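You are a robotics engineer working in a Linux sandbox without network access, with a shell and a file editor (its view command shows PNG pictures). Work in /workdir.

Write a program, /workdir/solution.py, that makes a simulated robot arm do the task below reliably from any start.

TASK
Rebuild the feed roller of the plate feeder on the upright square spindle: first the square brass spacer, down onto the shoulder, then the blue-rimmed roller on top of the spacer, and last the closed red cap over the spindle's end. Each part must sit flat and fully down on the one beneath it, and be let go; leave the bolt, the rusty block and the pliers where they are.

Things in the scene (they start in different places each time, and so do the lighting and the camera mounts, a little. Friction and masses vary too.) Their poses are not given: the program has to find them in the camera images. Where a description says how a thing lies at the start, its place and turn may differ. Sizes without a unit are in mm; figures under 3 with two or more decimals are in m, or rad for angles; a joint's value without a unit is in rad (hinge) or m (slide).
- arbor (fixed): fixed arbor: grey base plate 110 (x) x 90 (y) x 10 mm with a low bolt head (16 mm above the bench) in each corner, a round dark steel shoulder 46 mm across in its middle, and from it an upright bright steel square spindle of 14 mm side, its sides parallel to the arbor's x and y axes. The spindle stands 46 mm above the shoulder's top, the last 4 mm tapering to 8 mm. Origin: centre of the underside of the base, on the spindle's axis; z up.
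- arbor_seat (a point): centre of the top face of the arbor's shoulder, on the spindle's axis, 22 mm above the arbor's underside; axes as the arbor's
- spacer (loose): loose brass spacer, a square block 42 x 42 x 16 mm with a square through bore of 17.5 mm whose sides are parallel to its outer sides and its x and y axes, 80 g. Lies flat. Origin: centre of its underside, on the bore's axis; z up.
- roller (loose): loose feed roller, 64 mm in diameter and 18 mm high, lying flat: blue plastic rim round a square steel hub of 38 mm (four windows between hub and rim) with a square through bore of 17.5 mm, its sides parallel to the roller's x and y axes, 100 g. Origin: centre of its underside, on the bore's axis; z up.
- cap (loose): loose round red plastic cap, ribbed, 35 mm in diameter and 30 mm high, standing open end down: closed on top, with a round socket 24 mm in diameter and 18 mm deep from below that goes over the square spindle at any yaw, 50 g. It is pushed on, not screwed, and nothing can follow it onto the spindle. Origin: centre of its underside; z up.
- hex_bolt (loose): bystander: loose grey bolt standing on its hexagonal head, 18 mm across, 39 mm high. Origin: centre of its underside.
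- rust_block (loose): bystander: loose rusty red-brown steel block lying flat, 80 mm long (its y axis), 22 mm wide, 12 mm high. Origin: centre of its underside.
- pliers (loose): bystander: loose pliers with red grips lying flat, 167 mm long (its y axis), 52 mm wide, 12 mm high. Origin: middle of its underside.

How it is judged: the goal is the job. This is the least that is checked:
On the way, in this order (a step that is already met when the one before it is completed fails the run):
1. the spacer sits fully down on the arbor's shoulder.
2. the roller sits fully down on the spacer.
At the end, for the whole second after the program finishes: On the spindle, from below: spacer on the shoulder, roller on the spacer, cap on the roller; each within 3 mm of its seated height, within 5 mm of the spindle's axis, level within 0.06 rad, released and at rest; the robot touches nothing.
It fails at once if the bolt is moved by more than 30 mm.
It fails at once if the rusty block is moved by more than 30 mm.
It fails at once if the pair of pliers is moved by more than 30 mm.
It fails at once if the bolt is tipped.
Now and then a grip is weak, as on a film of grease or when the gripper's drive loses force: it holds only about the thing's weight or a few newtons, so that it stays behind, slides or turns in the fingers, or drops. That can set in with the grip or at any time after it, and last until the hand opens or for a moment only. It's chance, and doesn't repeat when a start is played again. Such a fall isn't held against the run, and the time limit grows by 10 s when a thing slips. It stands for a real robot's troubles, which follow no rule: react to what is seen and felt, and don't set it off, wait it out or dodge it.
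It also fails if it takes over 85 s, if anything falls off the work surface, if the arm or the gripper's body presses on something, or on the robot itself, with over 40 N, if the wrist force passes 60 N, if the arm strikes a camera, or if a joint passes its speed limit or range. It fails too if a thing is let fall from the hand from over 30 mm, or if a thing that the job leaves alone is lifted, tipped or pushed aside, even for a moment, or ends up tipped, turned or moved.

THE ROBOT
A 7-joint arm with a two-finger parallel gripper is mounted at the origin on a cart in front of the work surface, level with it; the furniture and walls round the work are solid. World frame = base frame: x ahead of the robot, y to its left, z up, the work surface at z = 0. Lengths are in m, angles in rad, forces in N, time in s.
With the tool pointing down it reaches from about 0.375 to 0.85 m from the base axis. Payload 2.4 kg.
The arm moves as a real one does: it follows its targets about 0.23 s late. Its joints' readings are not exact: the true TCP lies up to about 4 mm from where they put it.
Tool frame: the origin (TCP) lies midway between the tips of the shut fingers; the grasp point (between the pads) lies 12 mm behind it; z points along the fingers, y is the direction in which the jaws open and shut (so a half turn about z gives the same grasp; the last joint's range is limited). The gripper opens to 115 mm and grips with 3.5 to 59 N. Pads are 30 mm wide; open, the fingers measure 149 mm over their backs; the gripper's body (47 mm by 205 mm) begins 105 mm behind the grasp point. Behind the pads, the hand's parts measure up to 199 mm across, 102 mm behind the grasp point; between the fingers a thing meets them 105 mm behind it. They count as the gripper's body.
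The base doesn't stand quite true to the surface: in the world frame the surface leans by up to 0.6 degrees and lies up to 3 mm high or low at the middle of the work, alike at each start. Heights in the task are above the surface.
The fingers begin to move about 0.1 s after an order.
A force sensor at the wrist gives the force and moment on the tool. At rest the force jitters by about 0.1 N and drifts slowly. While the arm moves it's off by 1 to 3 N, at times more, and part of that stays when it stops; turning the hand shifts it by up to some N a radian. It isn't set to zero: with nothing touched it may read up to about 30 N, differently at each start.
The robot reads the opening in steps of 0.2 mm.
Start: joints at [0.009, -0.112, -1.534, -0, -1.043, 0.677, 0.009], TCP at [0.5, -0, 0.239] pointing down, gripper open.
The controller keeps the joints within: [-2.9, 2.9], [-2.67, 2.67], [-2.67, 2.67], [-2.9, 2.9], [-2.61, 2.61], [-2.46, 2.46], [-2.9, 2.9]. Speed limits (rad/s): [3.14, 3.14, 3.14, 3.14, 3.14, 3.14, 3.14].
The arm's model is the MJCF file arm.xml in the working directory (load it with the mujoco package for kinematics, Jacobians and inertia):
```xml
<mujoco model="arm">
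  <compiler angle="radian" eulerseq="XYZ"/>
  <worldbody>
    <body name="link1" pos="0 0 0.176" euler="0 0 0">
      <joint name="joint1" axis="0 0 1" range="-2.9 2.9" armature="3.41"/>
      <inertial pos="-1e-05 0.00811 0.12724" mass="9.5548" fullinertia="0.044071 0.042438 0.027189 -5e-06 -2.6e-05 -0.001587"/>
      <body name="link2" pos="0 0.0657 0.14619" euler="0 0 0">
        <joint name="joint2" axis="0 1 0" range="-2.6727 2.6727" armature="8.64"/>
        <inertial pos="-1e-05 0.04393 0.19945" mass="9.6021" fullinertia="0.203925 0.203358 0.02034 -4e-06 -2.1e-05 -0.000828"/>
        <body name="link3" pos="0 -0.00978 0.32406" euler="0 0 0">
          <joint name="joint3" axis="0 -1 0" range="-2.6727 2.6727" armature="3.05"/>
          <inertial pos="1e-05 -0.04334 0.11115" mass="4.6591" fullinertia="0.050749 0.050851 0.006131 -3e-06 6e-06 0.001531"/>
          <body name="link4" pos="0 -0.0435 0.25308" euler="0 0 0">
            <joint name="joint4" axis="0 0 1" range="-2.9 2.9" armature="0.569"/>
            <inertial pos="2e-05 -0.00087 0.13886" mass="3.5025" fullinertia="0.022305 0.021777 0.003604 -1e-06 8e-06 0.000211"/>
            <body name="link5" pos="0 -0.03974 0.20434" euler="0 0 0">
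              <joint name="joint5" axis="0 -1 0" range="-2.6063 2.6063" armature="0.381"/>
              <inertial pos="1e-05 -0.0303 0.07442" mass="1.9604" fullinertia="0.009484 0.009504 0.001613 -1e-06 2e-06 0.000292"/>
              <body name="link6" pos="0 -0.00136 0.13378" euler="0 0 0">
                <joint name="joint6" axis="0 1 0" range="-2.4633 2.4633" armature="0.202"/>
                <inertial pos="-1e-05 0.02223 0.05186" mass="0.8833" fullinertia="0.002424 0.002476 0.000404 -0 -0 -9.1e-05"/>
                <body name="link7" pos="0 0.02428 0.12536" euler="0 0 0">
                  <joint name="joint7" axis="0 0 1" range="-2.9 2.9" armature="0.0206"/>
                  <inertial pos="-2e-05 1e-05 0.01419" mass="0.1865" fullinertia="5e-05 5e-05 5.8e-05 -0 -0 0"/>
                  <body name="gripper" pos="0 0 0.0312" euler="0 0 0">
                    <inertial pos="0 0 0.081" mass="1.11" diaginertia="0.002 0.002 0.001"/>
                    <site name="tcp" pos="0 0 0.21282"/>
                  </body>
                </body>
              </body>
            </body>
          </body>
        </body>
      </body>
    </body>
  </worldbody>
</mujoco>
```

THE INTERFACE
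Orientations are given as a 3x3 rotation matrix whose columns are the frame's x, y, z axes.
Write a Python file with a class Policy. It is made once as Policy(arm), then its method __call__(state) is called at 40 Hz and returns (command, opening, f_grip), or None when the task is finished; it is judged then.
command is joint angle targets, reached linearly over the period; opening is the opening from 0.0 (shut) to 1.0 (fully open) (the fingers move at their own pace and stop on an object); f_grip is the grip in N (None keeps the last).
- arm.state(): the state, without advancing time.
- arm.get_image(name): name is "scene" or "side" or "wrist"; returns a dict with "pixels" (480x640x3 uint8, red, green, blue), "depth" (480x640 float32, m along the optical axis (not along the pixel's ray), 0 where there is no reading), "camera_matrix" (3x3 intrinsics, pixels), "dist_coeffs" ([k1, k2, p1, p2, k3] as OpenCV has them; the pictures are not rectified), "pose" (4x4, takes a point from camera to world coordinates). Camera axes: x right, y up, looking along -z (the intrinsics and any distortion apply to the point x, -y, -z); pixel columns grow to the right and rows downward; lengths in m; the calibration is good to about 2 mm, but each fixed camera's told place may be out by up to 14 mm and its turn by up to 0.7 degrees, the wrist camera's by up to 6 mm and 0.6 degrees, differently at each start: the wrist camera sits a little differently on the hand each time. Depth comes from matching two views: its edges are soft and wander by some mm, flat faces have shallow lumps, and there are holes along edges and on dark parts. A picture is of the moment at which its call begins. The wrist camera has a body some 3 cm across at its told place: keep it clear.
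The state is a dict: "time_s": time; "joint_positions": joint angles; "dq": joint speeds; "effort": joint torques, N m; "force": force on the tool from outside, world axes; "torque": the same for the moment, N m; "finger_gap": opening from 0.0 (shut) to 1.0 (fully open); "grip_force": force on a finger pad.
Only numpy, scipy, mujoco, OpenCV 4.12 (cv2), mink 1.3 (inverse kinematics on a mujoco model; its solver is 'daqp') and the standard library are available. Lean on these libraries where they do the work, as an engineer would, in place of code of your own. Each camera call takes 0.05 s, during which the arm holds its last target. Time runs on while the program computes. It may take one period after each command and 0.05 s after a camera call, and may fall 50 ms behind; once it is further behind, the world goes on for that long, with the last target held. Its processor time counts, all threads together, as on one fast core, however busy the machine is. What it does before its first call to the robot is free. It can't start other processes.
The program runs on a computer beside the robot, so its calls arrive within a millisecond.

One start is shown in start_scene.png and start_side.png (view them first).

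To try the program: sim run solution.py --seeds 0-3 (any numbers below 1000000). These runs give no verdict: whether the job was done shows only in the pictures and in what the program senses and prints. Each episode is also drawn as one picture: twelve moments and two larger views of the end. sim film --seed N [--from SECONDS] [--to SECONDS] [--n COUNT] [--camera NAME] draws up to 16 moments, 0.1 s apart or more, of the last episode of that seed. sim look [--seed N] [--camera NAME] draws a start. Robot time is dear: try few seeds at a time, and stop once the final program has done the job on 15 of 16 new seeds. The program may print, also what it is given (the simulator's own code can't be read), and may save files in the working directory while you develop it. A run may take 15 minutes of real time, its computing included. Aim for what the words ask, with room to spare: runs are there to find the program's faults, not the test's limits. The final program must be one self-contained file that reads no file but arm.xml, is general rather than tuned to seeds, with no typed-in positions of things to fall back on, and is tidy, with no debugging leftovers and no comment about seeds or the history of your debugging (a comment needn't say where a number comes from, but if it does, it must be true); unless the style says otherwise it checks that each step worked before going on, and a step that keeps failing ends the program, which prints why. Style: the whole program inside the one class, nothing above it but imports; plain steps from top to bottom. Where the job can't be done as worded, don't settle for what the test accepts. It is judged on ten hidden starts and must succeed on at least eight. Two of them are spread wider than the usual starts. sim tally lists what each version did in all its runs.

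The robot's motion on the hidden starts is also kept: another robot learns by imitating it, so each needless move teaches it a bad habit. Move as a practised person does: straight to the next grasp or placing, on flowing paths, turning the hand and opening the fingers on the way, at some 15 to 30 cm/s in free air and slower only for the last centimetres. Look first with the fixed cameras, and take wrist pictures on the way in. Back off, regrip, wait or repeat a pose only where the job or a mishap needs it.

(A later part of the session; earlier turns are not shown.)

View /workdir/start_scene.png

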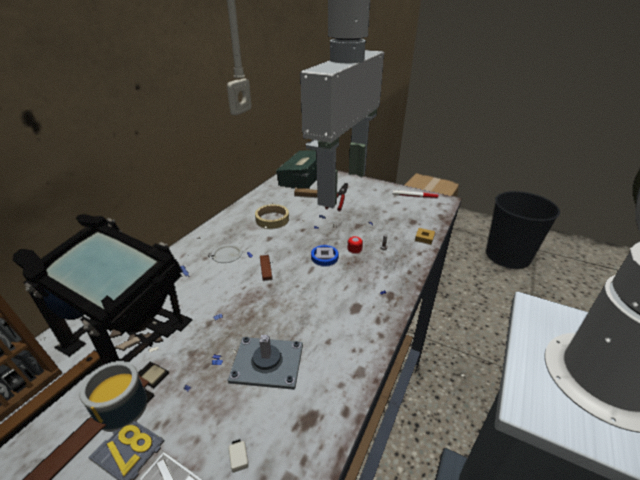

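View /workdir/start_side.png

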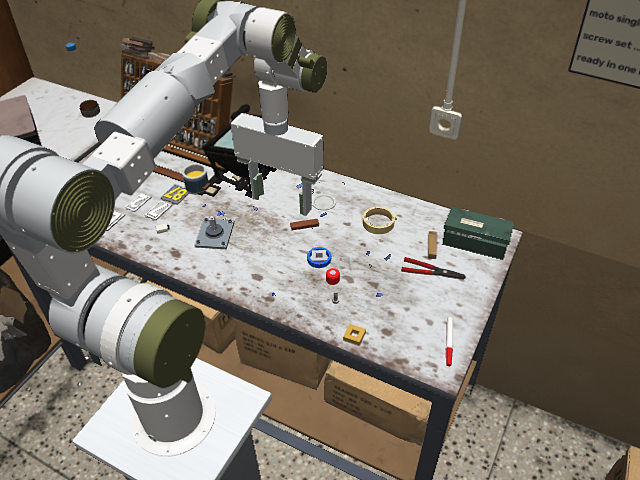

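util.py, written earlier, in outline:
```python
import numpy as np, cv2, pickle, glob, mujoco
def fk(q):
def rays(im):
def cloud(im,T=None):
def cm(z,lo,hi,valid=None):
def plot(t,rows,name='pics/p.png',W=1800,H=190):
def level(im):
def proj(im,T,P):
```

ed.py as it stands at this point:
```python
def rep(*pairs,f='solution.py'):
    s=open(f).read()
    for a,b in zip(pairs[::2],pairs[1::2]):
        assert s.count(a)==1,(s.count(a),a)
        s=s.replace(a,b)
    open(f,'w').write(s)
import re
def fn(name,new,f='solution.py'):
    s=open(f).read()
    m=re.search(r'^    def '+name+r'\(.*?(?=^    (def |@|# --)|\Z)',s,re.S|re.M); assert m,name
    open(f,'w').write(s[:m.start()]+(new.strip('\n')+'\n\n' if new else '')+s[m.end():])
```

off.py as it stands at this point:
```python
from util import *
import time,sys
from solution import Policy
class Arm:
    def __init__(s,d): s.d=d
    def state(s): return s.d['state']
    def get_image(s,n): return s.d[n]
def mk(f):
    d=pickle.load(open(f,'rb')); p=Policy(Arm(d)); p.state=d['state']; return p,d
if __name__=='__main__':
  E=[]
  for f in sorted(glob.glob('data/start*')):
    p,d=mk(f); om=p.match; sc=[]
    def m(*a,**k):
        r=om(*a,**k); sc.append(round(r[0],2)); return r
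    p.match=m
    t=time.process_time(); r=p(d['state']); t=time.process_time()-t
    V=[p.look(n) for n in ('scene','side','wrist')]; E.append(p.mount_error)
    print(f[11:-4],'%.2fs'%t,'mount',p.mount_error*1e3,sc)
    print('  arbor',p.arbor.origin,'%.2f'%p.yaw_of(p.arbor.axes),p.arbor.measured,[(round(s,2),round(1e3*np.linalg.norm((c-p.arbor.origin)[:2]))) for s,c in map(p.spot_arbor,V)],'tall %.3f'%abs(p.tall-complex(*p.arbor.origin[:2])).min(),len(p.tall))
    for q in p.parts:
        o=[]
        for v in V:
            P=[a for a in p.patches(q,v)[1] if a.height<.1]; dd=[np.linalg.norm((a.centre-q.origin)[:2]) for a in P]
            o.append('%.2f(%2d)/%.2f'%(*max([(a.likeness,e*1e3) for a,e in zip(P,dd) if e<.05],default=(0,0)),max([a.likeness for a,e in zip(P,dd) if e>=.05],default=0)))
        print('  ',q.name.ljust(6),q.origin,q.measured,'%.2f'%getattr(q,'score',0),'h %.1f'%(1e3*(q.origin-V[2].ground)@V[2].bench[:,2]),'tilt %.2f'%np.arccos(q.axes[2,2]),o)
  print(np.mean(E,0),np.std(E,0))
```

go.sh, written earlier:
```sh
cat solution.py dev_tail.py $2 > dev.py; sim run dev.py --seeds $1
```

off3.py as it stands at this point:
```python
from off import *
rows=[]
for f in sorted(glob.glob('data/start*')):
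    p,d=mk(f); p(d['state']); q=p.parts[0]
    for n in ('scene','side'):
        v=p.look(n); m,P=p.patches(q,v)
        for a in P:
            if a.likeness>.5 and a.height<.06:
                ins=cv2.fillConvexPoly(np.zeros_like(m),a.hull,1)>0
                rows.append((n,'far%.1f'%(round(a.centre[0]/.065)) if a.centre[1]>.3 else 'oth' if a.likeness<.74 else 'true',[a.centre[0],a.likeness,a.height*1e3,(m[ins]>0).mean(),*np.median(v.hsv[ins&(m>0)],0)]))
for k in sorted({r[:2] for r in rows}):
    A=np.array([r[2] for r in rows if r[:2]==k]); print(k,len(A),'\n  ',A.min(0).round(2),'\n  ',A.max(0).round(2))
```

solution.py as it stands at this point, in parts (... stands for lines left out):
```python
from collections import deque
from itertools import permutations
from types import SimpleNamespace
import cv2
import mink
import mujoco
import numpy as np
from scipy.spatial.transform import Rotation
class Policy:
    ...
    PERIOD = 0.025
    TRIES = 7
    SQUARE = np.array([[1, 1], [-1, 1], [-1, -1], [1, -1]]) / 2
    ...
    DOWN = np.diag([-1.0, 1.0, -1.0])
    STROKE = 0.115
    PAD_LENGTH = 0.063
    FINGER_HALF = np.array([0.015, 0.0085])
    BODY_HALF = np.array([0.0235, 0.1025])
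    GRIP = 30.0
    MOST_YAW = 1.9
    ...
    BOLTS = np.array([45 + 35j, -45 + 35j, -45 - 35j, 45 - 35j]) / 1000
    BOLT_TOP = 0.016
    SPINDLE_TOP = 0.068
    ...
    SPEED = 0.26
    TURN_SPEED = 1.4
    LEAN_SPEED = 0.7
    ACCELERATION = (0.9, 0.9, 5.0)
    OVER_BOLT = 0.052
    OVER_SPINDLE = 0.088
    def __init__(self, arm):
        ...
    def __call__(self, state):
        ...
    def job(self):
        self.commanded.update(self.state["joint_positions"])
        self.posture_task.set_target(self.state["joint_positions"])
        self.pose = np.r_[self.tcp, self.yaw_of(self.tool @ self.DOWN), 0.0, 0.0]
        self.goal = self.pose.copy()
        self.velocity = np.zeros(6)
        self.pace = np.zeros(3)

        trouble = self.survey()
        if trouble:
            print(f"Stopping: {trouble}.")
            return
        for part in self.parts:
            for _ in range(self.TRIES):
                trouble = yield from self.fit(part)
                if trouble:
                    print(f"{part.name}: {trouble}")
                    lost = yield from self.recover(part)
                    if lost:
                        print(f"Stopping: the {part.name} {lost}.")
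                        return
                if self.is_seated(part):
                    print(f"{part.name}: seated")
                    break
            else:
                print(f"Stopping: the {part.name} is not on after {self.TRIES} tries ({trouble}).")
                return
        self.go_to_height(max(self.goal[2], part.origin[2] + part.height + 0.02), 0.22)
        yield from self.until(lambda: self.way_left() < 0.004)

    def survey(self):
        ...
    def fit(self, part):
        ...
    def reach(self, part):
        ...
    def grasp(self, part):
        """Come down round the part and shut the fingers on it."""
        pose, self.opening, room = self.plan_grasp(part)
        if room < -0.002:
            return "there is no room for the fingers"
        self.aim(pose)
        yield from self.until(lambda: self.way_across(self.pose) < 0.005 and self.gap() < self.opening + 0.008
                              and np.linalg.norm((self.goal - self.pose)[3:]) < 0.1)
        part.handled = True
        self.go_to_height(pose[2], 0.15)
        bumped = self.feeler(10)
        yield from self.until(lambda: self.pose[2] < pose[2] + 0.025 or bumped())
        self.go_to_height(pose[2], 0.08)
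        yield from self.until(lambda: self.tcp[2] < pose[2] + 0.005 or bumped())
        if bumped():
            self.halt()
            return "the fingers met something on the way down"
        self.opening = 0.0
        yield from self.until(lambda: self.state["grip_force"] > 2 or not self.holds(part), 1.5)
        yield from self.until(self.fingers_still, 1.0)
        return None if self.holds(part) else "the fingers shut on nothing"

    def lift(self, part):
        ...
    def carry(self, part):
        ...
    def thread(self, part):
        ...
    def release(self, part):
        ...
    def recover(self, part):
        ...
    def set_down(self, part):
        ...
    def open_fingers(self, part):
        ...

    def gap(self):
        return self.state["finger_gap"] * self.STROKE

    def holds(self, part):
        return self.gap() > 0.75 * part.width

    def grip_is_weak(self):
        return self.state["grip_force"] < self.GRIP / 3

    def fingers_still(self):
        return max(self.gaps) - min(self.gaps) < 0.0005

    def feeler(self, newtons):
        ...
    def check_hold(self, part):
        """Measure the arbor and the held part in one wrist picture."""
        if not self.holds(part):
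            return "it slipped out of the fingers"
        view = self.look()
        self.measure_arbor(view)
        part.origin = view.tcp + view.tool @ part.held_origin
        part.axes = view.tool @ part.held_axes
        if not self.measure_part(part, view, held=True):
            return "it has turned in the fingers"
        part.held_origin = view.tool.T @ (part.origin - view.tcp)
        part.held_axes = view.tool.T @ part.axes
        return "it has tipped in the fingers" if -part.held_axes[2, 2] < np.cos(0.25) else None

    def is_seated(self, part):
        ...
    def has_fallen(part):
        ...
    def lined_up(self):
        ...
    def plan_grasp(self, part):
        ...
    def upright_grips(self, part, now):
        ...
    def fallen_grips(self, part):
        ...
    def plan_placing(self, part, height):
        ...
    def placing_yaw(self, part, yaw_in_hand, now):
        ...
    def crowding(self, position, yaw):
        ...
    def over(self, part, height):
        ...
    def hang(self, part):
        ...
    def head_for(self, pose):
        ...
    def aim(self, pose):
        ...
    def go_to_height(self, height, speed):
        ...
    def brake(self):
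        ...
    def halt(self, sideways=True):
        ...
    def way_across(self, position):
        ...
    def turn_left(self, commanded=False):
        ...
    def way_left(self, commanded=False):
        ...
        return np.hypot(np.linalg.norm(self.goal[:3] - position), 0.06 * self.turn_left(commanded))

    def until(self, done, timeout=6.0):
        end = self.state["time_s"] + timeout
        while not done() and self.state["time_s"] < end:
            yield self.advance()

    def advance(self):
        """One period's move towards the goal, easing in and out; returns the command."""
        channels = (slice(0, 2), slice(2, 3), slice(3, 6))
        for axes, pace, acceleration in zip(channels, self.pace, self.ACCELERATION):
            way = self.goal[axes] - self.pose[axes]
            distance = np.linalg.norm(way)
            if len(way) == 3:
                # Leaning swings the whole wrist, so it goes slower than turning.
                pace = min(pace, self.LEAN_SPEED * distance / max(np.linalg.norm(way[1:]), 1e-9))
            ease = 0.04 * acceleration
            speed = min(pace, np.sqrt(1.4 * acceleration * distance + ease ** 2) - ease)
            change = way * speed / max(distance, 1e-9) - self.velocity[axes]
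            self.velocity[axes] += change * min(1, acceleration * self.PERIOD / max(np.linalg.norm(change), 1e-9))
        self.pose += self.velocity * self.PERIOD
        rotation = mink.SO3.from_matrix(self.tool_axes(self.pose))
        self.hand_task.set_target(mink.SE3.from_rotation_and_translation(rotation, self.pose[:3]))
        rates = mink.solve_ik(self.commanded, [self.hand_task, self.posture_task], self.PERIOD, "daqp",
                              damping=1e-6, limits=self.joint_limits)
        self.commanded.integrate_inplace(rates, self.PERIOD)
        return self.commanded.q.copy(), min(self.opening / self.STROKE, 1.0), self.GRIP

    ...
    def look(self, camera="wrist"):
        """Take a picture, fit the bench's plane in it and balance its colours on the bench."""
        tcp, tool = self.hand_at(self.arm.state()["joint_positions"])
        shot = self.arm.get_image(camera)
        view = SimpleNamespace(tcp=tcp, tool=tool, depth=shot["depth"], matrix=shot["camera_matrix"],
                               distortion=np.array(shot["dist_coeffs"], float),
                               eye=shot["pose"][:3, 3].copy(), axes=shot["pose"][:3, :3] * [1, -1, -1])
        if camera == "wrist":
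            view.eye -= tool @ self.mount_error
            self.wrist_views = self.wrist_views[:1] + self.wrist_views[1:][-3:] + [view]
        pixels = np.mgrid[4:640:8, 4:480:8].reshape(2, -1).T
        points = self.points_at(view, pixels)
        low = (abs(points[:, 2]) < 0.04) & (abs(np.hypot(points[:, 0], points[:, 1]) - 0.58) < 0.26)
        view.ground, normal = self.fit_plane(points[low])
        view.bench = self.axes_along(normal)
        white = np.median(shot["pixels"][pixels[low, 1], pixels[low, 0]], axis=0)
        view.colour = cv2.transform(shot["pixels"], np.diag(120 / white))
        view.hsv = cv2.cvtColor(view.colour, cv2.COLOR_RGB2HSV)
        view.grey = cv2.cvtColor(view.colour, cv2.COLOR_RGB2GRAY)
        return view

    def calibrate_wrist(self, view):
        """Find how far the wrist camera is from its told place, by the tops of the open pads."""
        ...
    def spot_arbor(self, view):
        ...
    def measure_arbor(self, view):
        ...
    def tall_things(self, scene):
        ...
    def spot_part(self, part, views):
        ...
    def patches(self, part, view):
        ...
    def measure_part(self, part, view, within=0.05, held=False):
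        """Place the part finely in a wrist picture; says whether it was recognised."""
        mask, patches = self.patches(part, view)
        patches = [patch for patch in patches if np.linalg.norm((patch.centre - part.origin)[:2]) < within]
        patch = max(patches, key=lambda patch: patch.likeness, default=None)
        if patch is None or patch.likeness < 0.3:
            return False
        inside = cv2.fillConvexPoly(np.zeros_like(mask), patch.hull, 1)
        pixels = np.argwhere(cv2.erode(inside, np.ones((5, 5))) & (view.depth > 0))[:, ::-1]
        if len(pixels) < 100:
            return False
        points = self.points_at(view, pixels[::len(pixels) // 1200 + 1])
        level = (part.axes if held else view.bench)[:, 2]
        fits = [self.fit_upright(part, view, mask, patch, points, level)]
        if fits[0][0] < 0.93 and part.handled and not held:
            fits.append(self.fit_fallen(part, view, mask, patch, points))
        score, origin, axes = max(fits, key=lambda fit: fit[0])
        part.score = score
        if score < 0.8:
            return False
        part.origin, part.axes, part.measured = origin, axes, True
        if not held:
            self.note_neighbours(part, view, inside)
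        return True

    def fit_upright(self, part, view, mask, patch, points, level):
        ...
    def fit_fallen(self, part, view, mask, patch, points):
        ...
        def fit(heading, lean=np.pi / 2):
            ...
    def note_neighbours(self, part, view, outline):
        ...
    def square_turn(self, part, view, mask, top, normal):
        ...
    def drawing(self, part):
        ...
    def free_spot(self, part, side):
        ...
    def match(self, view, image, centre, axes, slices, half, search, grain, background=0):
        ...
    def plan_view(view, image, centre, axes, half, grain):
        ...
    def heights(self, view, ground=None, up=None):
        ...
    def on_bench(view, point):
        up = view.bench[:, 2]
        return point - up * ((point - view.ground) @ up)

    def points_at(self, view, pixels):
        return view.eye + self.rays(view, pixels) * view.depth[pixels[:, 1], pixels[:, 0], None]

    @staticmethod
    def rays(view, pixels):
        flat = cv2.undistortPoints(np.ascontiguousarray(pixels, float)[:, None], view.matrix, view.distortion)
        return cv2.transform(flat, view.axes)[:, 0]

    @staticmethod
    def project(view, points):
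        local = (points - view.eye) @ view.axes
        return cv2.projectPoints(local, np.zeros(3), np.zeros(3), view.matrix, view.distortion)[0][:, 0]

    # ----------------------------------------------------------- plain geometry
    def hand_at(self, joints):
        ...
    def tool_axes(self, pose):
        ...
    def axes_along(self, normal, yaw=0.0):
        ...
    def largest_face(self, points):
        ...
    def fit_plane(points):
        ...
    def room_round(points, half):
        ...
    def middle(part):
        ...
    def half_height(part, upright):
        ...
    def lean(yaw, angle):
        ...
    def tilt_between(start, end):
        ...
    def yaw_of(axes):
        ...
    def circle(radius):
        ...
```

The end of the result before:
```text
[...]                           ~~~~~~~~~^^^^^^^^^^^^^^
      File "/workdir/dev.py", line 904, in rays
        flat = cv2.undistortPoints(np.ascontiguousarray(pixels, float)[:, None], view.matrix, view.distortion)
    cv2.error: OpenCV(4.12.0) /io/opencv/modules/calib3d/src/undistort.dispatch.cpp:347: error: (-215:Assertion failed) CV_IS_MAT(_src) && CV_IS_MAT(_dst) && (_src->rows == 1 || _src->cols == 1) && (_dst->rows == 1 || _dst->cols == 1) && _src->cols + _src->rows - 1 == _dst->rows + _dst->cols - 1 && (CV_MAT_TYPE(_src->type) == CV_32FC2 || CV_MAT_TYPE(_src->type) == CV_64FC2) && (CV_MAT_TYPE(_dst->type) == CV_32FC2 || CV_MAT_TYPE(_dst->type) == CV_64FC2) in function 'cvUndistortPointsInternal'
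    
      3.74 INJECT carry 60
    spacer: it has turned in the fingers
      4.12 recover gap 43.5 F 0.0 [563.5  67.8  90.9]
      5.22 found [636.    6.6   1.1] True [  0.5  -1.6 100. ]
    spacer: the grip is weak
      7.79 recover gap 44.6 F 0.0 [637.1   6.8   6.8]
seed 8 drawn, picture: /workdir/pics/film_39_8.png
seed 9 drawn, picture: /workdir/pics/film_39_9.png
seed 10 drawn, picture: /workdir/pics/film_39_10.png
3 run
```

```bash
cd /workdir; python - <<'E'
from util import *
log,ims=pickle.load(open('data/run_-0.393896.pkl','rb'))
for l in log:
    s=l[0]
    if 33.9<s['time_s']<34.8 or 3.55<s['time_s']<3.9: print('%.3f gap %.1f F %.1f z %.1f cmd %.1f open %.2f'%(s['time_s'],s['finger_gap']*115,s['grip_force'],1e3*fk(s['joint_positions'])[2,3],1e3*l[3][2],l[2]),s['force'].round(1))
E
```

```text
3.558 gap 57.0 F 0.1 z 13.4 cmd 11.6 open 0.00 [ 0.3  1.6 14.8]
3.583 gap 54.4 F 0.1 z 13.2 cmd 11.6 open 0.00 [ 0.   1.3 14.8]
3.608 gap 51.5 F 0.1 z 13.0 cmd 11.6 open 0.00 [ 0.3  1.6 14.7]
3.633 gap 48.7 F 6.7 z 12.9 cmd 11.6 open 0.00 [ 0.6  2.3 16.4]
3.658 gap 46.7 F 26.9 z 13.0 cmd 11.6 open 0.00 [ 0.4  1.1 15.8]
3.683 gap 46.5 F 26.7 z 13.0 cmd 11.6 open 0.00 [ 0.2  1.9 15.8]
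3.708 gap 46.5 F 26.7 z 13.0 cmd 12.2 open 0.00 [ 0.5  1.8 16.5]
3.733 gap 46.5 F 26.7 z 13.0 cmd 13.3 open 0.00 [ 0.7  1.9 16.9]
3.758 gap 46.5 F 26.7 z 13.0 cmd 15.0 open 0.00 [ 0.6  1.9 16.9]
3.783 gap 46.5 F 26.7 z 12.9 cmd 17.2 open 0.00 [ 0.5  1.9 17.4]
3.808 gap 46.5 F 26.7 z 12.9 cmd 20.1 open 0.00 [ 0.6  1.9 17.7]
3.833 gap 46.5 F 26.7 z 12.9 cmd 23.4 open 0.00 [ 0.5  1.9 17.8]
3.858 gap 46.5 F 26.7 z 12.9 cmd 27.4 open 0.00 [ 0.5  1.7 17.8]
3.883 gap 46.5 F 26.7 z 12.9 cmd 31.9 open 0.00 [ 0.3  1.5 17.7]
33.908 gap 55.0 F 0.0 z 21.9 cmd 17.9 open 0.00 [-0.7  2.  14.3]
33.933 gap 55.0 F 0.0 z 21.3 cmd 17.9 open 0.00 [-0.5  1.7 14.4]
33.958 gap 55.0 F 0.0 z 20.7 cmd 17.9 open 0.00 [-0.5  1.8 14.3]
33.983 gap 55.0 F 0.0 z 20.3 cmd 17.9 open 0.00 [-0.3  1.7 14.7]
34.008 gap 54.2 F 0.0 z 20.0 cmd 17.9 open 0.00 [-0.5  1.5 14.7]
34.033 gap 52.4 F 0.0 z 19.7 cmd 17.9 open 0.00 [-0.7  1.8 14.5]
34.058 gap 50.0 F 0.0 z 19.5 cmd 17.9 open 0.00 [-0.6  1.6 14.5]
34.083 gap 47.4 F 0.0 z 19.3 cmd 17.9 open 0.00 [-0.6  1.9 14.4]
34.108 gap 44.6 F 0.0 z 19.1 cmd 17.9 open 0.00 [-0.3  1.6 14.4]
34.133 gap 41.5 F 0.0 z 19.0 cmd 17.9 open 0.00 [-0.4  1.7 14.7]
34.158 gap 38.7 F 0.0 z 18.8 cmd 17.9 open 0.00 [-0.8  1.7 14.7]
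34.183 gap 35.6 F 2.0 z 18.7 cmd 17.9 open 0.00 [-0.2  1.7 14.8]
34.208 gap 34.3 F 30.1 z 18.7 cmd 17.9 open 0.00 [-0.9  1.7 15.6]
34.233 gap 34.3 F 30.0 z 18.7 cmd 17.9 open 0.00 [-0.7  2.  15.4]
34.258 gap 34.3 F 30.0 z 18.7 cmd 18.5 open 0.00 [-0.5  1.6 16.1]
34.283 gap 34.3 F 30.0 z 18.7 cmd 19.6 open 0.00 [-0.7  1.4 16.2]
34.308 gap 34.3 F 30.0 z 18.7 cmd 21.3 open 0.00 [-0.8  1.6 16.8]
34.333 gap 34.3 F 30.0 z 18.7 cmd 23.5 open 0.00 [-0.4  1.5 16.7]
34.358 gap 34.3 F 30.0 z 18.7 cmd 26.3 open 0.00 [-0.8  2.1 15.2]
34.383 gap 34.5 F 12.6 z 18.5 cmd 29.7 open 0.00 [-0.5  1.1 15. ]
34.408 gap 34.7 F 5.5 z 18.4 cmd 18.2 open 0.00 [-0.3  2.  14.6]
34.433 gap 34.5 F 4.1 z 18.4 cmd 18.1 open 0.00 [-0.9  2.  14.7]
34.458 gap 34.7 F 3.7 z 18.4 cmd 18.0 open 0.00 [-0.9  1.9 14.4]
34.483 gap 34.7 F 3.5 z 18.4 cmd 18.0 open 0.00 [-0.8  2.1 14.2]
34.508 gap 34.7 F 3.5 z 18.5 cmd 17.9 open 0.00 [-0.4  2.1 14.7]
34.533 gap 34.7 F 3.5 z 18.6 cmd 17.9 open 0.00 [-0.5  2.1 14.5]
34.558 gap 34.7 F 3.4 z 18.6 cmd 17.9 open 0.00 [-0.5  2.  14.9]
34.583 gap 34.7 F 3.4 z 18.6 cmd 17.9 open 0.00 [-0.4  2.  15. ]
34.608 gap 34.7 F 3.4 z 18.5 cmd 18.5 open 0.48 [-0.5  2.1 14.7]
34.633 gap 34.7 F 3.4 z 18.5 cmd 18.5 open 0.48 [-0.5  2.3 14.7]
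34.658 gap 34.7 F 3.4 z 18.5 cmd 18.5 open 0.48 [-0.4  2.2 14.5]
34.683 gap 34.7 F 3.4 z 18.5 cmd 18.5 open 0.48 [-0.6  2.2 14.3]
34.708 gap 34.7 F 3.4 z 18.5 cmd 18.5 open 0.48 [-0.4  2.3 14.4]
34.733 gap 35.6 F 0.0 z 18.5 cmd 18.5 open 0.48 [-0.4  2.2 14.7]
34.758 gap 37.3 F 0.0 z 18.5 cmd 18.5 open 0.48 [-0.5  2.2 14.3]
34.783 gap 39.5 F 0.0 z 18.5 cmd 18.5 open 0.48 [-0.5  2.  14.4]
```

```bash
cd /workdir; python - <<'E'
from ed import *
rep('''    def rays(view, pixels):
''','''    def rays(view, pixels):
        """World directions through the pixels, each reaching 1 m along the optical axis."""
        if not len(pixels):
            return np.zeros((0, 3))
''','''        self.opening = 0.0
        yield from self.until(lambda: self.state["grip_force"] > 2 or not self.holds(part), 1.5)
''','''        wide, self.opening = self.gap(), 0.0
        yield from self.until(lambda: self.gap() < wide - 0.002, 0.6)
''','''        view.ground, normal = self.fit_plane(points[low])
        view.bench = self.axes_along(normal)
        white = np.median(shot["pixels"][pixels[low, 1], pixels[low, 0]], axis=0)
        view.colour = cv2.transform(shot["pixels"], np.diag(120 / white))
''','''        if camera == "wrist" and self.wrist_views and low.sum() < 300:
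            last = self.wrist_views[-1]
            view.ground, view.bench, view.white = last.ground, last.bench, last.white
        else:
            view.ground, normal = self.fit_plane(points[low])
            view.bench = self.axes_along(normal)
            view.white = np.median(shot["pixels"][pixels[low, 1], pixels[low, 0]], axis=0)
        view.colour = cv2.transform(shot["pixels"], np.diag(120 / view.white))
''','''            self.wrist_views = self.wrist_views[:1] + self.wrist_views[1:][-3:] + [view]
''','','''cv2.COLOR_RGB2GRAY)
''','''cv2.COLOR_RGB2GRAY)
        if camera == "wrist":
            # Keep the first picture, which shows most of the bench, and the latest few.
            self.wrist_views = self.wrist_views[:1] + self.wrist_views[1:][-3:] + [view]
''')
E
cat > inj.json <<'E'
{"-0.411280":{"flip":["cap"]},
 "-0.403180":{"corner":1,"roller":["carry",75],"cap":["carry",65]},
 "-0.405470":{"spacer":["carry",48],"roller":["carry",40],"cap":["carry",35]}}
E
sh go.sh 9-11 "inj_tail.py odd_tail.py" | grep -v " rel "
```

```text
seed 9: ran (44.78 s, 0.16 s of it while the program computed)
  peaks (forces smoothed over 0.04 s; joint_speed as a share of its limit): {'wrist_N': 8.0, 'joint_speed': 0.47}
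  printed:
      7.49 released [-0.2 -1.1 22.2]
    spacer: seated
      12.72 INJECT carry 75
    roller: it has turned in the fingers
      13.19 recover gap 60.3 F 0.0 [586.3 124.4  92.7]
      14.57 found [624.9   8.1   0.6] True [  0.3  -0.6 100. ]
      20.02 released [-0.6 -0.4 37.7]
    roller: seated
      25.57 INJECT carry 65
    cap: it has turned in the fingers
      25.97 recover gap 36.0 F 0.0 [583.1 124.8  90.2]
      27.54 found [ 518.9 -191.3   -0.8] False [  0.   0. 100.]
    cap: it has to be stood up first
      32.04 recover gap 33.9 F 30.0 [ 525.2 -200.    13.7]
      37.49 found [ 523.  -198.4    1.9] True [ -0.2  -1.6 100. ]
      42.82 released [ 0.9 -0.1 56.6]
    cap: seated
    tag -0.403180 t 43.4
seed 10: ran (60.48 s, 0.16 s of it while the program computed)
  peaks (forces smoothed over 0.04 s; joint_speed as a share of its limit): {'wrist_N': 7.87, 'joint_speed': 0.61}
  printed:
      3.77 INJECT carry 48
    spacer: it has turned in the fingers
      4.12 recover gap 43.5 F 0.0 [563.6  67.8  91. ]
      5.25 found [656.6 -17.   23. ] True [ 5.  99.9  0. ]
    spacer: it has to be stood up first
      7.90 recover gap 41.7 F 30.0 [660.4  -7.   19.3]
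      14.15 found [573.6 -60.3   2.2] True [  0.9  -1.1 100. ]
      19.32 released [-1.  -0.5 21.9]
    spacer: seated
      24.62 INJECT carry 40
    roller: it has turned in the fingers
      24.93 recover gap 63.8 F 0.0 [558.3  65.1  90.5]
      26.50 found [521.5 -12.7   2.2] True [  0.6  -1.6 100. ]
      31.68 released [-0.5 -0.  37.2]
    roller: seated
      36.02 INJECT carry 35
    cap: it has turned in the fingers
      36.30 recover gap 36.3 F 0.0 [556.7  66.1  90.7]
      37.45 found [516.3  12.8  33.2] True [   0.    0. -100.]
    cap: it has to be stood up first
      41.10 recover gap 33.2 F 26.8 [519.1  16.4  69.6]
      46.98 found [492.8 -35.3  20.6] True [ 5.  99.9  0. ]
    cap: it has to be stood up first
      48.77 recover gap 33.9 F 30.0 [493.6 -22.1  15. ]
      54.30 found [489.6 -21.7   3. ] True [  1.   -1.1 100. ]
      58.50 released [ 1.1  0.1 55.9]
    cap: seated
    tag -0.405470 t 59.1
seed 11: ran (40.61 s, 0.18 s of it while the program computed)
  peaks (forces smoothed over 0.04 s; joint_speed as a share of its limit): {'wrist_N': 7.59, 'joint_speed': 0.58}
  printed:
      8.16 released [ 0.4  0.7 22. ]
    spacer: seated
      14.06 released [ 0.2  0.8 37.2]
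    roller: seated
    cap: it has to be stood up first
      18.01 recover gap 34.1 F 29.8 [ 530.2 -284.5   16.7]
      23.93 found [ 553.9 -173.9   20.1] True [-30.7 -95.2   0. ]
    cap: it has to be stood up first
      27.56 recover gap 33.9 F 30.0 [ 547.8 -184.8   14.8]
      33.43 found [ 543.8 -188.9    1.9] True [ -0.5  -0.6 100. ]
      38.58 released [-0.5 -0.8 55.9]
    cap: seated
    tag -0.411280 t 39.2
seed 9 drawn, picture: /workdir/pics/film_42_9.png
seed 10 drawn, picture: /workdir/pics/film_42_10.png
seed 11 drawn, picture: /workdir/pics/film_42_11.png
3 run
```

```bash
cd /workdir; python - <<'E'
from ed import *
rep('''        part.score = score
''','','''        pose, self.opening, room = self.plan_grasp(part)
''','''        if self.is_seated(part):
            return "it has dropped onto its seat"
        pose, self.opening, room = self.plan_grasp(part)
''','"it has turned in the fingers"','"it no longer sits right in the fingers"')
E
cat > off6.py <<'E'
from off import *
for f in sorted(glob.glob('data/start*')):
    p,d=mk(f); p(d['state']); o=[]
    for q in p.parts:
        q.grip_yaw=None; pose,op,room=p.plan_grasp(q); o.append('%s m%d (%.2f %.2f) yaw %5.2f open %2.0f room %3.0f'%(q.name[:3],q.measured,*pose[:2],pose[3],op*1e3,min(room*1e3,99)))
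    print(f[11:-4],p.arbor.measured,' | '.join(o))
E
python off6.py; awk 'length>118' solution.py; wc -l solution.py; sed -n 1,360p solution.py
```

```text
-0.385081 True spa m1 (0.56 0.02) yaw  0.47 open 62 room  99 | rol m1 (0.45 -0.25) yaw  0.00 open 84 room  20 | cap m1 (0.61 -0.18) yaw  0.00 open 55 room  99
-0.385435 True spa m1 (0.57 -0.14) yaw  0.78 open 62 room  63 | rol m1 (0.43 -0.18) yaw  0.00 open 84 room  99 | cap m1 (0.57 -0.32) yaw  0.00 open 55 room  23
-0.387679 True spa m1 (0.53 -0.09) yaw  0.29 open 62 room  12 | rol m1 (0.51 -0.26) yaw  0.00 open 84 room  99 | cap m1 (0.55 0.01) yaw  0.00 open 55 room  31
-0.391790 True spa m1 (0.43 0.06) yaw -0.78 open 62 room  99 | rol m1 (0.54 -0.11) yaw -0.00 open 84 room  99 | cap m1 (0.50 -0.32) yaw -0.00 open 55 room  61
-0.393896 True spa m1 (0.64 -0.09) yaw  0.26 open 62 room  12 | rol m1 (0.39 -0.36) yaw  0.00 open 84 room  99 | cap m1 (0.51 0.00) yaw  0.00 open 55 room  99
-0.394021 True spa m1 (0.54 -0.22) yaw  0.38 open 62 room  99 | rol m1 (0.54 -0.03) yaw  0.00 open 84 room  99 | cap m1 (0.45 -0.35) yaw  0.00 open 55 room  99
-0.394254 True spa m1 (0.56 -0.26) yaw -0.35 open 62 room  99 | rol m1 (0.50 -0.01) yaw -0.00 open 84 room  99 | cap m1 (0.55 -0.11) yaw -0.00 open 55 room  32
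-0.399055 True spa m0 (0.41 -0.13) yaw  0.00 open 62 room  99 | rol m1 (0.42 -0.39) yaw  0.00 open 84 room  99 | cap m1 (0.53 -0.05) yaw  0.00 open 55 room  99
-0.401529 True spa m1 (0.44 -0.15) yaw  0.52 open 62 room  99 | rol m1 (0.53 -0.38) yaw  0.00 open 84 room  99 | cap m1 (0.66 -0.15) yaw  0.00 open 55 room  99
-0.403180 True spa m1 (0.55 -0.11) yaw  0.01 open 62 room  99 | rol m1 (0.65 -0.25) yaw  0.00 open 84 room  99 | cap m1 (0.51 -0.29) yaw  0.00 open 55 room  99
-0.405470 True spa m1 (0.64 -0.06) yaw -0.77 open 62 room  99 | rol m1 (0.46 -0.29) yaw -0.00 open 84 room  99 | cap m1 (0.43 -0.15) yaw -0.00 open 55 room  29
-0.409074 True spa m1 (0.44 0.07) yaw -0.73 open 62 room  99 | rol m1 (0.46 -0.30) yaw -0.00 open 84 room  18 | cap m1 (0.58 -0.23) yaw -0.00 open 55 room  32
-0.411280 True spa m1 (0.40 -0.25) yaw  0.87 open 62 room  57 | rol m1 (0.43 0.10) yaw  0.35 open 84 room  99 | cap m1 (0.53 -0.28) yaw  0.00 open 55 room  99
-0.411927 True spa m1 (0.51 -0.05) yaw -0.71 open 62 room  99 | rol m1 (0.51 -0.24) yaw  0.35 open 84 room  10 | cap m1 (0.60 -0.12) yaw -0.00 open 55 room  99
-0.414372 True spa m1 (0.39 -0.25) yaw  0.01 open 62 room  99 | rol m1 (0.46 0.01) yaw  0.00 open 84 room  99 | cap m1 (0.66 -0.21) yaw  0.00 open 55 room  29
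-0.416799 True spa m1 (0.41 -0.24) yaw -0.68 open 62 room  54 | rol m1 (0.55 0.02) yaw -0.00 open 84 room  99 | cap m1 (0.49 -0.28) yaw -0.00 open 55 room  35
-0.419450 True spa m1 (0.61 -0.05) yaw  0.05 open 62 room  37 | rol m1 (0.45 0.02) yaw  0.00 open 84 room  99 | cap m1 (0.39 -0.28) yaw  0.00 open 55 room  99
-0.419925 True spa m1 (0.52 -0.26) yaw -0.58 open 62 room   9 | rol m1 (0.60 -0.21) yaw -0.00 open 84 room  36 | cap m1 (0.51 -0.00) yaw -0.00 open 55 room  99
-0.419947 True spa m1 (0.56 -0.14) yaw -0.60 open 62 room  99 | rol m1 (0.53 -0.26) yaw -0.00 open 84 room  99 | cap m1 (0.49 -0.04) yaw -0.00 open 55 room  99
-0.420029 True spa m1 (0.37 -0.38) yaw -0.47 open 62 room  99 | rol m1 (0.63 -0.09) yaw -0.00 open 84 room  99 | cap m1 (0.47 -0.11) yaw -0.00 open 55 room  25
988 solution.py
from collections import deque
from itertools import permutations
from types import SimpleNamespace

import cv2
import mink
import mujoco
import numpy as np
from scipy.spatial.transform import Rotation


class Policy:
    """Threads the spacer, the roller and the cap onto the arbor's spindle.

    The job is the generator `job`, which yields one command per period. Each
    step returns None if it worked, or else a few words on what went wrong.

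    A hand pose is [x, y, z, yaw, tilt about x, tilt about y]. A thing's place
    is `origin` (the centre of its underside) and `axes`. Units: m, rad, N, s.
    """

    PERIOD = 0.025
    TRIES = 7
    SQUARE = np.array([[1, 1], [-1, 1], [-1, -1], [1, -1]]) / 2

    # The hand, in the tool frame.
    DOWN = np.diag([-1.0, 1.0, -1.0])
    STROKE = 0.115
    PAD_LENGTH = 0.063
    FINGER_HALF = np.array([0.015, 0.0085])
    BODY_HALF = np.array([0.0235, 0.1025])
    GRIP = 30.0
    MOST_YAW = 1.9

    # The arbor, in its own frame; the corner bolts are written as x + iy.
    BOLTS = np.array([45 + 35j, -45 + 35j, -45 - 35j, 45 - 35j]) / 1000
    BOLT_TOP = 0.016
    SPINDLE_TOP = 0.068

    # Motion. Paces and accelerations are for [across, up and down, turning].
    SPEED = 0.26
    TURN_SPEED = 1.4
    LEAN_SPEED = 0.7
    ACCELERATION = (0.9, 0.9, 5.0)
    OVER_BOLT = 0.052
    OVER_SPINDLE = 0.088

    def __init__(self, arm):
        cv2.setNumThreads(1)
        self.arm = arm
        model = mujoco.MjModel.from_xml_path("arm.xml")
        self.commanded = mink.Configuration(model)
        self.measured = mink.Configuration(model)
        self.hand_task = mink.FrameTask("tcp", "site", 1.0, 0.5, lm_damping=1e-4)
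        self.posture_task = mink.PostureTask(model, 1e-3)
        self.joint_limits = [
            mink.ConfigurationLimit(model, min_distance_from_limits=0.05),
            mink.VelocityLimit(model, {f"joint{i}": 2.4 for i in range(1, 8)}),
        ]
        self.random = np.random.default_rng(0)
        # seat: its underside above the bench once fitted; tips: the fingertips
        # above its underside when gripped; hue: OpenCV's, as (middle, spread);
        # fill: the share of its outline that has that hue, seen at a slant.
        self.parts = [
            SimpleNamespace(name=name, width=width, height=height, seat=seat, tips=tips, hue=hue, fill=fill,
                            handled=False, not_at=[])
            for name, width, height, seat, tips, hue, fill in (
                ("spacer", 0.042, 0.016, 0.022, 0.004, (20, 6), 0.9),
                ("roller", 0.064, 0.018, 0.038, 0.004, (109, 9), 0.3),
                ("cap", 0.035, 0.030, 0.056, 0.006, (0, 6), 0.7))]
        self.mount_error = np.zeros(3)
        self.opening = self.STROKE
        self.forces = deque(maxlen=8)
        self.gaps = deque(maxlen=3)
        self.wrist_views = []
        self.script = self.job()

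    def __call__(self, state):
        self.state = state
        self.forces.append(state["force"][2])
        self.gaps.append(self.gap())
        self.tcp, self.tool = self.hand_at(state["joint_positions"])
        return next(self.script, None)

    # ------------------------------------------------------------------ the job

    def job(self):
        self.commanded.update(self.state["joint_positions"])
        self.posture_task.set_target(self.state["joint_positions"])
        self.pose = np.r_[self.tcp, self.yaw_of(self.tool @ self.DOWN), 0.0, 0.0]
        self.goal = self.pose.copy()
        self.velocity = np.zeros(6)
        self.pace = np.zeros(3)

        trouble = self.survey()
        if trouble:
            print(f"Stopping: {trouble}.")
            return
        for part in self.parts:
            for _ in range(self.TRIES):
                trouble = yield from self.fit(part)
                if trouble:
                    print(f"{part.name}: {trouble}")
                    lost = yield from self.recover(part)
                    if lost:
                        print(f"Stopping: the {part.name} {lost}.")
                        return
                if self.is_seated(part):
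                    print(f"{part.name}: seated")
                    break
            else:
                print(f"Stopping: the {part.name} is not on after {self.TRIES} tries ({trouble}).")
                return
        self.go_to_height(max(self.goal[2], part.origin[2] + part.height + 0.02), 0.22)
        yield from self.until(lambda: self.way_left() < 0.004)

    def survey(self):
        """Find everything with the fixed cameras, then sharpen it with the wrist camera."""
        scene, side, wrist = (self.look(name) for name in ("scene", "side", "wrist"))
        if not self.calibrate_wrist(wrist):
            return "the wrist camera does not show the finger pads"
        score, rough = max((self.spot_arbor(view) for view in (scene, wrist)), key=lambda s: s[0])
        if score < 0.3:
            return "the arbor is not in sight"
        self.arbor = SimpleNamespace(origin=self.on_bench(wrist, rough), axes=wrist.bench, measured=False)
        self.measure_arbor(wrist)
        self.tall = self.tall_things(scene)
        self.scene_camera = scene.eye
        for part in self.parts:
            if not self.spot_part(part, (scene, side, wrist)):
                return f"the {part.name} is not in sight"
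            self.measure_part(part, wrist)
        return None

    def fit(self, part):
        """One try at putting the part on the spindle."""
        for step in (self.reach, self.grasp, self.lift, self.carry, self.thread, self.release):
            trouble = yield from step(part)
            if trouble:
                return trouble
        return None

    def reach(self, part):
        """Go over the part, turning the hand and setting the fingers on the way."""
        part.grip_yaw = None
        pose, opening, _ = self.plan_grasp(part)
        if np.linalg.norm((pose - self.pose)[:2]) > 0.008 or np.linalg.norm((pose - self.pose)[3:]) > 0.2:
            pose[2] = max(self.over(part, self.OVER_SPINDLE), self.arbor.origin[2] + self.OVER_SPINDLE)
            if self.pose[2] < pose[2]:
                self.go_to_height(pose[2], 0.22)
                yield from self.until(lambda: self.pose[2] > pose[2] - 0.018)
        else:
            pose[2] = min(self.pose[2], self.over(part, self.OVER_SPINDLE))
        self.opening = opening
        self.head_for(pose)
        if self.way_across(self.tcp) > 0.2:
            yield from self.until(lambda: self.way_across(self.tcp) < 0.16)
            self.measure_part(part, self.look())
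            pose, self.opening, _ = self.plan_grasp(part)
            self.aim(pose)
        yield from self.until(lambda: self.way_across(self.pose) < 0.03)
        if self.way_across(self.arbor.origin) > 0.09:
            self.go_to_height(min(self.goal[2], self.over(part, self.OVER_BOLT)), max(self.pace[1], 0.08))
        yield from self.until(lambda: self.way_across(self.tcp) < 0.010 and self.way_left() < 0.05)
        if self.measure_part(part, self.look()):
            return None

        # A finger may hide it: look once more, with the hand open wide and turned.
        self.go_to_height(self.over(part, self.OVER_SPINDLE), 0.2)
        yield from self.until(lambda: self.way_left(commanded=True) < 0.015)
        self.opening = self.STROKE
        self.aim(self.goal - [0, 0, 0, np.copysign(0.6, self.goal[3]), 0, 0])
        yield from self.until(lambda: self.way_left() < 0.005)
        if self.measure_part(part, self.look()):
            return None
        if not part.handled:
            part.not_at.append(part.origin)
        return "it is not where it was seen"

    def grasp(self, part):
        """Come down round the part and shut the fingers on it."""
        if self.is_seated(part):
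            return "it has dropped onto its seat"
        pose, self.opening, room = self.plan_grasp(part)
        if room < -0.002:
            return "there is no room for the fingers"
        self.aim(pose)
        yield from self.until(lambda: self.way_across(self.pose) < 0.005 and self.gap() < self.opening + 0.008
                              and np.linalg.norm((self.goal - self.pose)[3:]) < 0.1)
        part.handled = True
        self.go_to_height(pose[2], 0.15)
        bumped = self.feeler(10)
        yield from self.until(lambda: self.pose[2] < pose[2] + 0.025 or bumped())
        self.go_to_height(pose[2], 0.08)
        yield from self.until(lambda: self.tcp[2] < pose[2] + 0.005 or bumped())
        if bumped():
            self.halt()
            return "the fingers met something on the way down"
        wide, self.opening = self.gap(), 0.0
        yield from self.until(lambda: self.gap() < wide - 0.002, 0.6)
        yield from self.until(self.fingers_still, 1.0)
        return None if self.holds(part) else "the fingers shut on nothing"

    def lift(self, part):
        """Raise the part clear of what stands round it."""
        start = self.goal[2]
        self.go_to_height(max(self.arbor.origin[2] + self.OVER_SPINDLE + self.hang(part), start + 0.01), 0.22)
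        by_spindle = self.way_across(self.arbor.origin) < 0.085
        clear = self.goal[2] - 0.008 if by_spindle else min(start + 0.036, self.goal[2] - 0.008)
        snagged = self.feeler(20)
        yield from self.until(lambda: self.pose[2] > clear or snagged() or self.grip_is_weak())
        if not self.holds(part):
            return "it stayed behind"
        if snagged() or self.grip_is_weak():
            trouble = "it is stuck" if snagged() else "the grip is weak"
            self.halt()
            self.go_to_height(start, 0.05)
            touched = self.feeler(25 if snagged() else 8)
            yield from self.until(lambda: False, 0.2)
            yield from self.until(lambda: self.tcp[2] < start + 0.003 or touched() or not self.holds(part))
            self.halt()
            yield from self.open_fingers(part)
            return trouble
        return "it has to be stood up first" if self.has_fallen(part) else None

    def carry(self, part):
        """Bring the bore over the spindle, measuring both in wrist pictures on the way."""
        part.place_yaw = None
        self.head_for(self.plan_placing(part, self.OVER_SPINDLE))
        yield from self.until(lambda: self.way_across(self.tcp) < 0.12 or self.grip_is_weak())
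        if self.way_across(self.tcp) > 0.12:
            return "the grip has gone slack"
        sighted = False
        for distance, turn in ((0.07, 0.6), (0.008, 0.06)):
            yield from self.until(lambda: self.way_across(self.tcp) < distance and self.turn_left() < turn
                                  or not self.holds(part))
            trouble = self.check_hold(part)
            if trouble:
                return trouble
            sighted |= self.arbor.in_sight
            pose = self.plan_placing(part, self.SPINDLE_TOP + 0.008)
            self.aim(pose)
            self.go_to_height(pose[2], 0.03)
        return None if sighted else "the arbor is not where it was seen"

    def thread(self, part):
        """Lower the part over the spindle's tip by feel, then down onto its seat."""
        for nudge in ([0, 0], [0, 0], [0.0015, 0], [-0.0015, 0], [0, 0.0015], [0, -0.0015]):
            pose = self.plan_placing(part, self.SPINDLE_TOP)
            pose[:2] += nudge
            tip = pose[2]
            seat = tip - self.SPINDLE_TOP + part.seat
            self.aim(pose)
            self.go_to_height(tip + 0.001, 0.04)
            yield from self.until(lambda: self.pose[2] < tip + 0.006 and self.lined_up()
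                                  or not self.holds(part), 2.0)
            touched = self.feeler(5)
            for height, speed in ((tip - 0.005, 0.025), (seat + 0.0003, 0.05)):
                self.go_to_height(seat - 0.0012, speed)
                yield from self.until(lambda: self.tcp[2] < height or touched() or not self.holds(part), 2.0)
            self.halt(sideways=False)
            trouble = self.check_hold(part)
            if self.holds(part) and self.is_seated(part):
                return None
            if trouble:
                return trouble
            print(f"{part.name}: it caught on the spindle")
            self.go_to_height(self.plan_placing(part, self.SPINDLE_TOP)[2] + 0.012, 0.08)
            yield from self.until(lambda: self.tcp[2] > self.goal[2] - 0.003 or not self.holds(part))
            trouble = self.check_hold(part)
            if trouble:
                return trouble
        return "it will not go over the spindle"

    def release(self, part):
        """Let go, rise past the spindle and see that the part has stayed on its seat."""
        yield from self.open_fingers(part)
        top = self.arbor.origin[2] + max(self.SPINDLE_TOP, part.seat + part.height)
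        self.go_to_height(top + 0.022, 0.22)
        yield from self.until(lambda: self.pose[2] > top - 0.012)
        view = self.look()
        seen = self.measure_part(part, view)
        for other in self.parts:
            if not other.handled:
                self.measure_part(other, view)
        return None if seen and self.is_seated(part) else "it did not stay on its seat"

    def recover(self, part):
        """After a mishap: empty the hand, then find where the part has come to rest."""
        self.brake()
        round_spindle = (self.way_across(self.arbor.origin) < 0.02
                         and self.tcp[2] < self.arbor.origin[2] + self.SPINDLE_TOP + 0.01)
        if self.opening == 0 and (self.holds(part) or not round_spindle):
            yield from self.until(lambda: False, 0.1)
            yield from self.until(lambda: self.fingers_still() or self.gap() < 0.012, 1.0)
            if self.gap() > 0.012:
                yield from self.set_down(part)
        self.opening = max(self.opening, part.width + 0.02)
        yield from self.until(lambda: self.gap() > self.opening - 0.008 and self.way_left() < 0.01, 3.0)

        places = []
        for _ in range(10):
            if (self.measure_part(part, self.look(), within=0.3)
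                    or self.spot_part(part, [self.look("scene"), self.look("side"), self.wrist_views[-1]])):
                places.append(self.middle(part))
                if len(places) > 1 and np.linalg.norm(places[-1] - places[-2]) < 0.003:
                    break
                yield from self.until(lambda: False, 0.2)
            else:
                self.go_to_height(self.arbor.origin[2] + 0.24, self.SPEED)
                yield from self.until(lambda: self.tcp[2] > self.goal[2] - 0.15)
                self.opening = self.STROKE
                yield from self.until(lambda: self.way_left() < 0.01)
                yield self.advance()
        return None if places else "cannot be found"

    def set_down(self, part):
        """Put the held part on the nearest free patch of bench, a fallen one turned towards upright."""
        self.look()
        side = np.sign(np.cross(self.arbor.origin, self.scene_camera)[2])
        spot = self.free_spot(part, side)
        pose = np.r_[spot[:2], self.goal[2:4], 0, 0]
        if self.has_fallen(part):
            # Lean sideways, away from the arbor and the scene camera, with the wrist camera on top.
            pose[3] = np.arctan2(spot[1], spot[0]) + side * np.pi / 2
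            pose[4:] = self.lean(pose[3], -0.96)
        if self.way_across(spot) > 0.015 or self.has_fallen(part):
            by_spindle = self.way_across(self.arbor.origin) < self.way_across(spot) + 0.07
            over = self.OVER_SPINDLE if by_spindle else self.OVER_BOLT + 0.01
            pose[2] = max(pose[2], spot[2] + over + self.hang(part))
            self.go_to_height(pose[2], 0.15)
            yield from self.until(lambda: self.pose[2] > pose[2] - 0.012)
        self.head_for(pose)
        yield from self.until(lambda: self.way_left(commanded=True) < 0.012 or self.gap() < 0.012)
        rest = spot[2] + max(self.hang(part), self.FINGER_HALF[0] * np.sin(np.linalg.norm(pose[4:])))
        self.go_to_height(min(self.pose[2], rest + 0.015), 0.18)
        touched = self.feeler(8)
        yield from self.until(lambda: self.pose[2] < rest + 0.018 or touched() or self.gap() < 0.012)
        self.go_to_height(rest - 0.001, 0.035)
        yield from self.until(lambda: self.tcp[2] < rest + 0.001 or touched() or self.gap() < 0.012)
        if self.gap() < 0.012:
            self.brake()
            self.halt(sideways=False)
            return
        self.halt()
        yield from self.open_fingers(part)
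        part.origin, part.neighbours = spot, np.zeros((0, 3))
        if self.has_fallen(part):
            yield from self.until(lambda: self.gap() > self.opening - 0.003)
            self.go_to_height(spot[2] + self.OVER_SPINDLE, 0.15)
            yield from self.until(lambda: self.pose[2] > spot[2] + self.OVER_BOLT)
            self.aim(np.r_[pose[:4], 0, 0])

    def open_fingers(self, part):
        held = self.gap()
        self.opening = max(held, part.width) + 0.02
        yield from self.until(lambda: self.gap() > held + 0.002)

    # ------------------------------------------------------------------- checks
```

```bash
cd /workdir; sed -i 's/self.until(lambda: False, \(0\.[12]\))/self.pause(\1)/; s/self.gap() < 0.012/self.is_empty()/; s/if self.gap() > 0.012:/if not self.is_empty():/' solution.py; python - <<'E'
from ed import *
rep('''    def grip_is_weak''','''    def is_empty(self):
        return self.gap() < 0.012

    def grip_is_weak''','''    def advance(self''','''    def pause(self, seconds):
        yield from self.until(lambda: False, seconds)

    def advance(self''','''                yield self.advance()
        return None if places''','''        return None if places''','''        if score < 0.8:
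            return False
''','''        if score < 0.8:
            return False
        middle = origin + axes[:, 2] * part.height / 2
        if (middle - view.ground) @ view.bench[:, 2] < self.half_height(part, axes[2, 2]) - 0.008:
            return False  # Too low to be the part: something flat of the same colour.
''','''        self.brake()
        round_spindle''','''        self.brake()
        # Fingers that have lost the part round the spindle must open before they grip that instead.
        round_spindle''')
E
python off6.py | grep -c "m0"; md5sum solution.py; sim run solution.py --seeds 1000-1007
```

```text
1
dd8d2b8020e88e10bbfd487bd97abfb5  solution.py
seed 1000: ran (22.27 s, 0.07 s of it while the program computed)
  peaks (forces smoothed over 0.04 s; joint_speed as a share of its limit): {'wrist_N': 4.42, 'joint_speed': 0.18}
  printed:
    spacer: seated
    roller: seated
    cap: seated
seed 1001: ran (24.82 s, 0.07 s of it while the program computed)
  peaks (forces smoothed over 0.04 s; joint_speed as a share of its limit): {'wrist_N': 4.03, 'joint_speed': 0.29}
  printed:
    spacer: seated
    roller: seated
    cap: seated
seed 1002: ran (24.41 s, 0.08 s of it while the program computed)
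  peaks (forces smoothed over 0.04 s; joint_speed as a share of its limit): {'wrist_N': 3.94, 'joint_speed': 0.35}
  printed:
    spacer: seated
    roller: seated
    cap: seated
seed 1003: ran (22.42 s, 0.05 s of it while the program computed)
  peaks (forces smoothed over 0.04 s; joint_speed as a share of its limit): {'wrist_N': 3.72, 'joint_speed': 0.34}
  printed:
    spacer: seated
    roller: seated
    cap: seated
seed 1004: ran (24.0 s, 0.05 s of it while the program computed)
  peaks (forces smoothed over 0.04 s; joint_speed as a share of its limit): {'wrist_N': 3.88, 'joint_speed': 0.44}
  printed:
    spacer: seated
    roller: seated
    cap: seated
seed 1005: ran (22.46 s, 0.06 s of it while the program computed)
  peaks (forces smoothed over 0.04 s; joint_speed as a share of its limit): {'wrist_N': 4.42, 'joint_speed': 0.3}
  printed:
    spacer: seated
    roller: seated
    cap: seated
seed 1006: ran (30.15 s, 0.07 s of it while the program computed)
  peaks (forces smoothed over 0.04 s; joint_speed as a share of its limit): {'wrist_N': 14.16, 'joint_speed': 0.29}
  printed:
    spacer: seated
    roller: seated
    cap: the grip has gone slack
    cap: seated
seed 1007: ran (24.08 s, 0.06 s of it while the program computed)
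  peaks (forces smoothed over 0.04 s; joint_speed as a share of its limit): {'wrist_N': 3.84, 'joint_speed': 0.46}
  printed:
    spacer: seated
    roller: seated
    cap: seated
seed 1000 drawn, picture: /workdir/pics/film_50_1000.png
seed 1001 drawn, picture: /workdir/pics/film_50_1001.png
seed 1002 drawn, picture: /workdir/pics/film_50_1002.png
seed 1003 drawn, picture: /workdir/pics/film_50_1003.png
seed 1004 drawn, picture: /workdir/pics/film_50_1004.png
seed 1005 drawn, picture: /workdir/pics/film_50_1005.png
seed 1006 drawn, picture: /workdir/pics/film_50_1006.png
seed 1007 drawn, picture: /workdir/pics/film_50_1007.png
8 run
```

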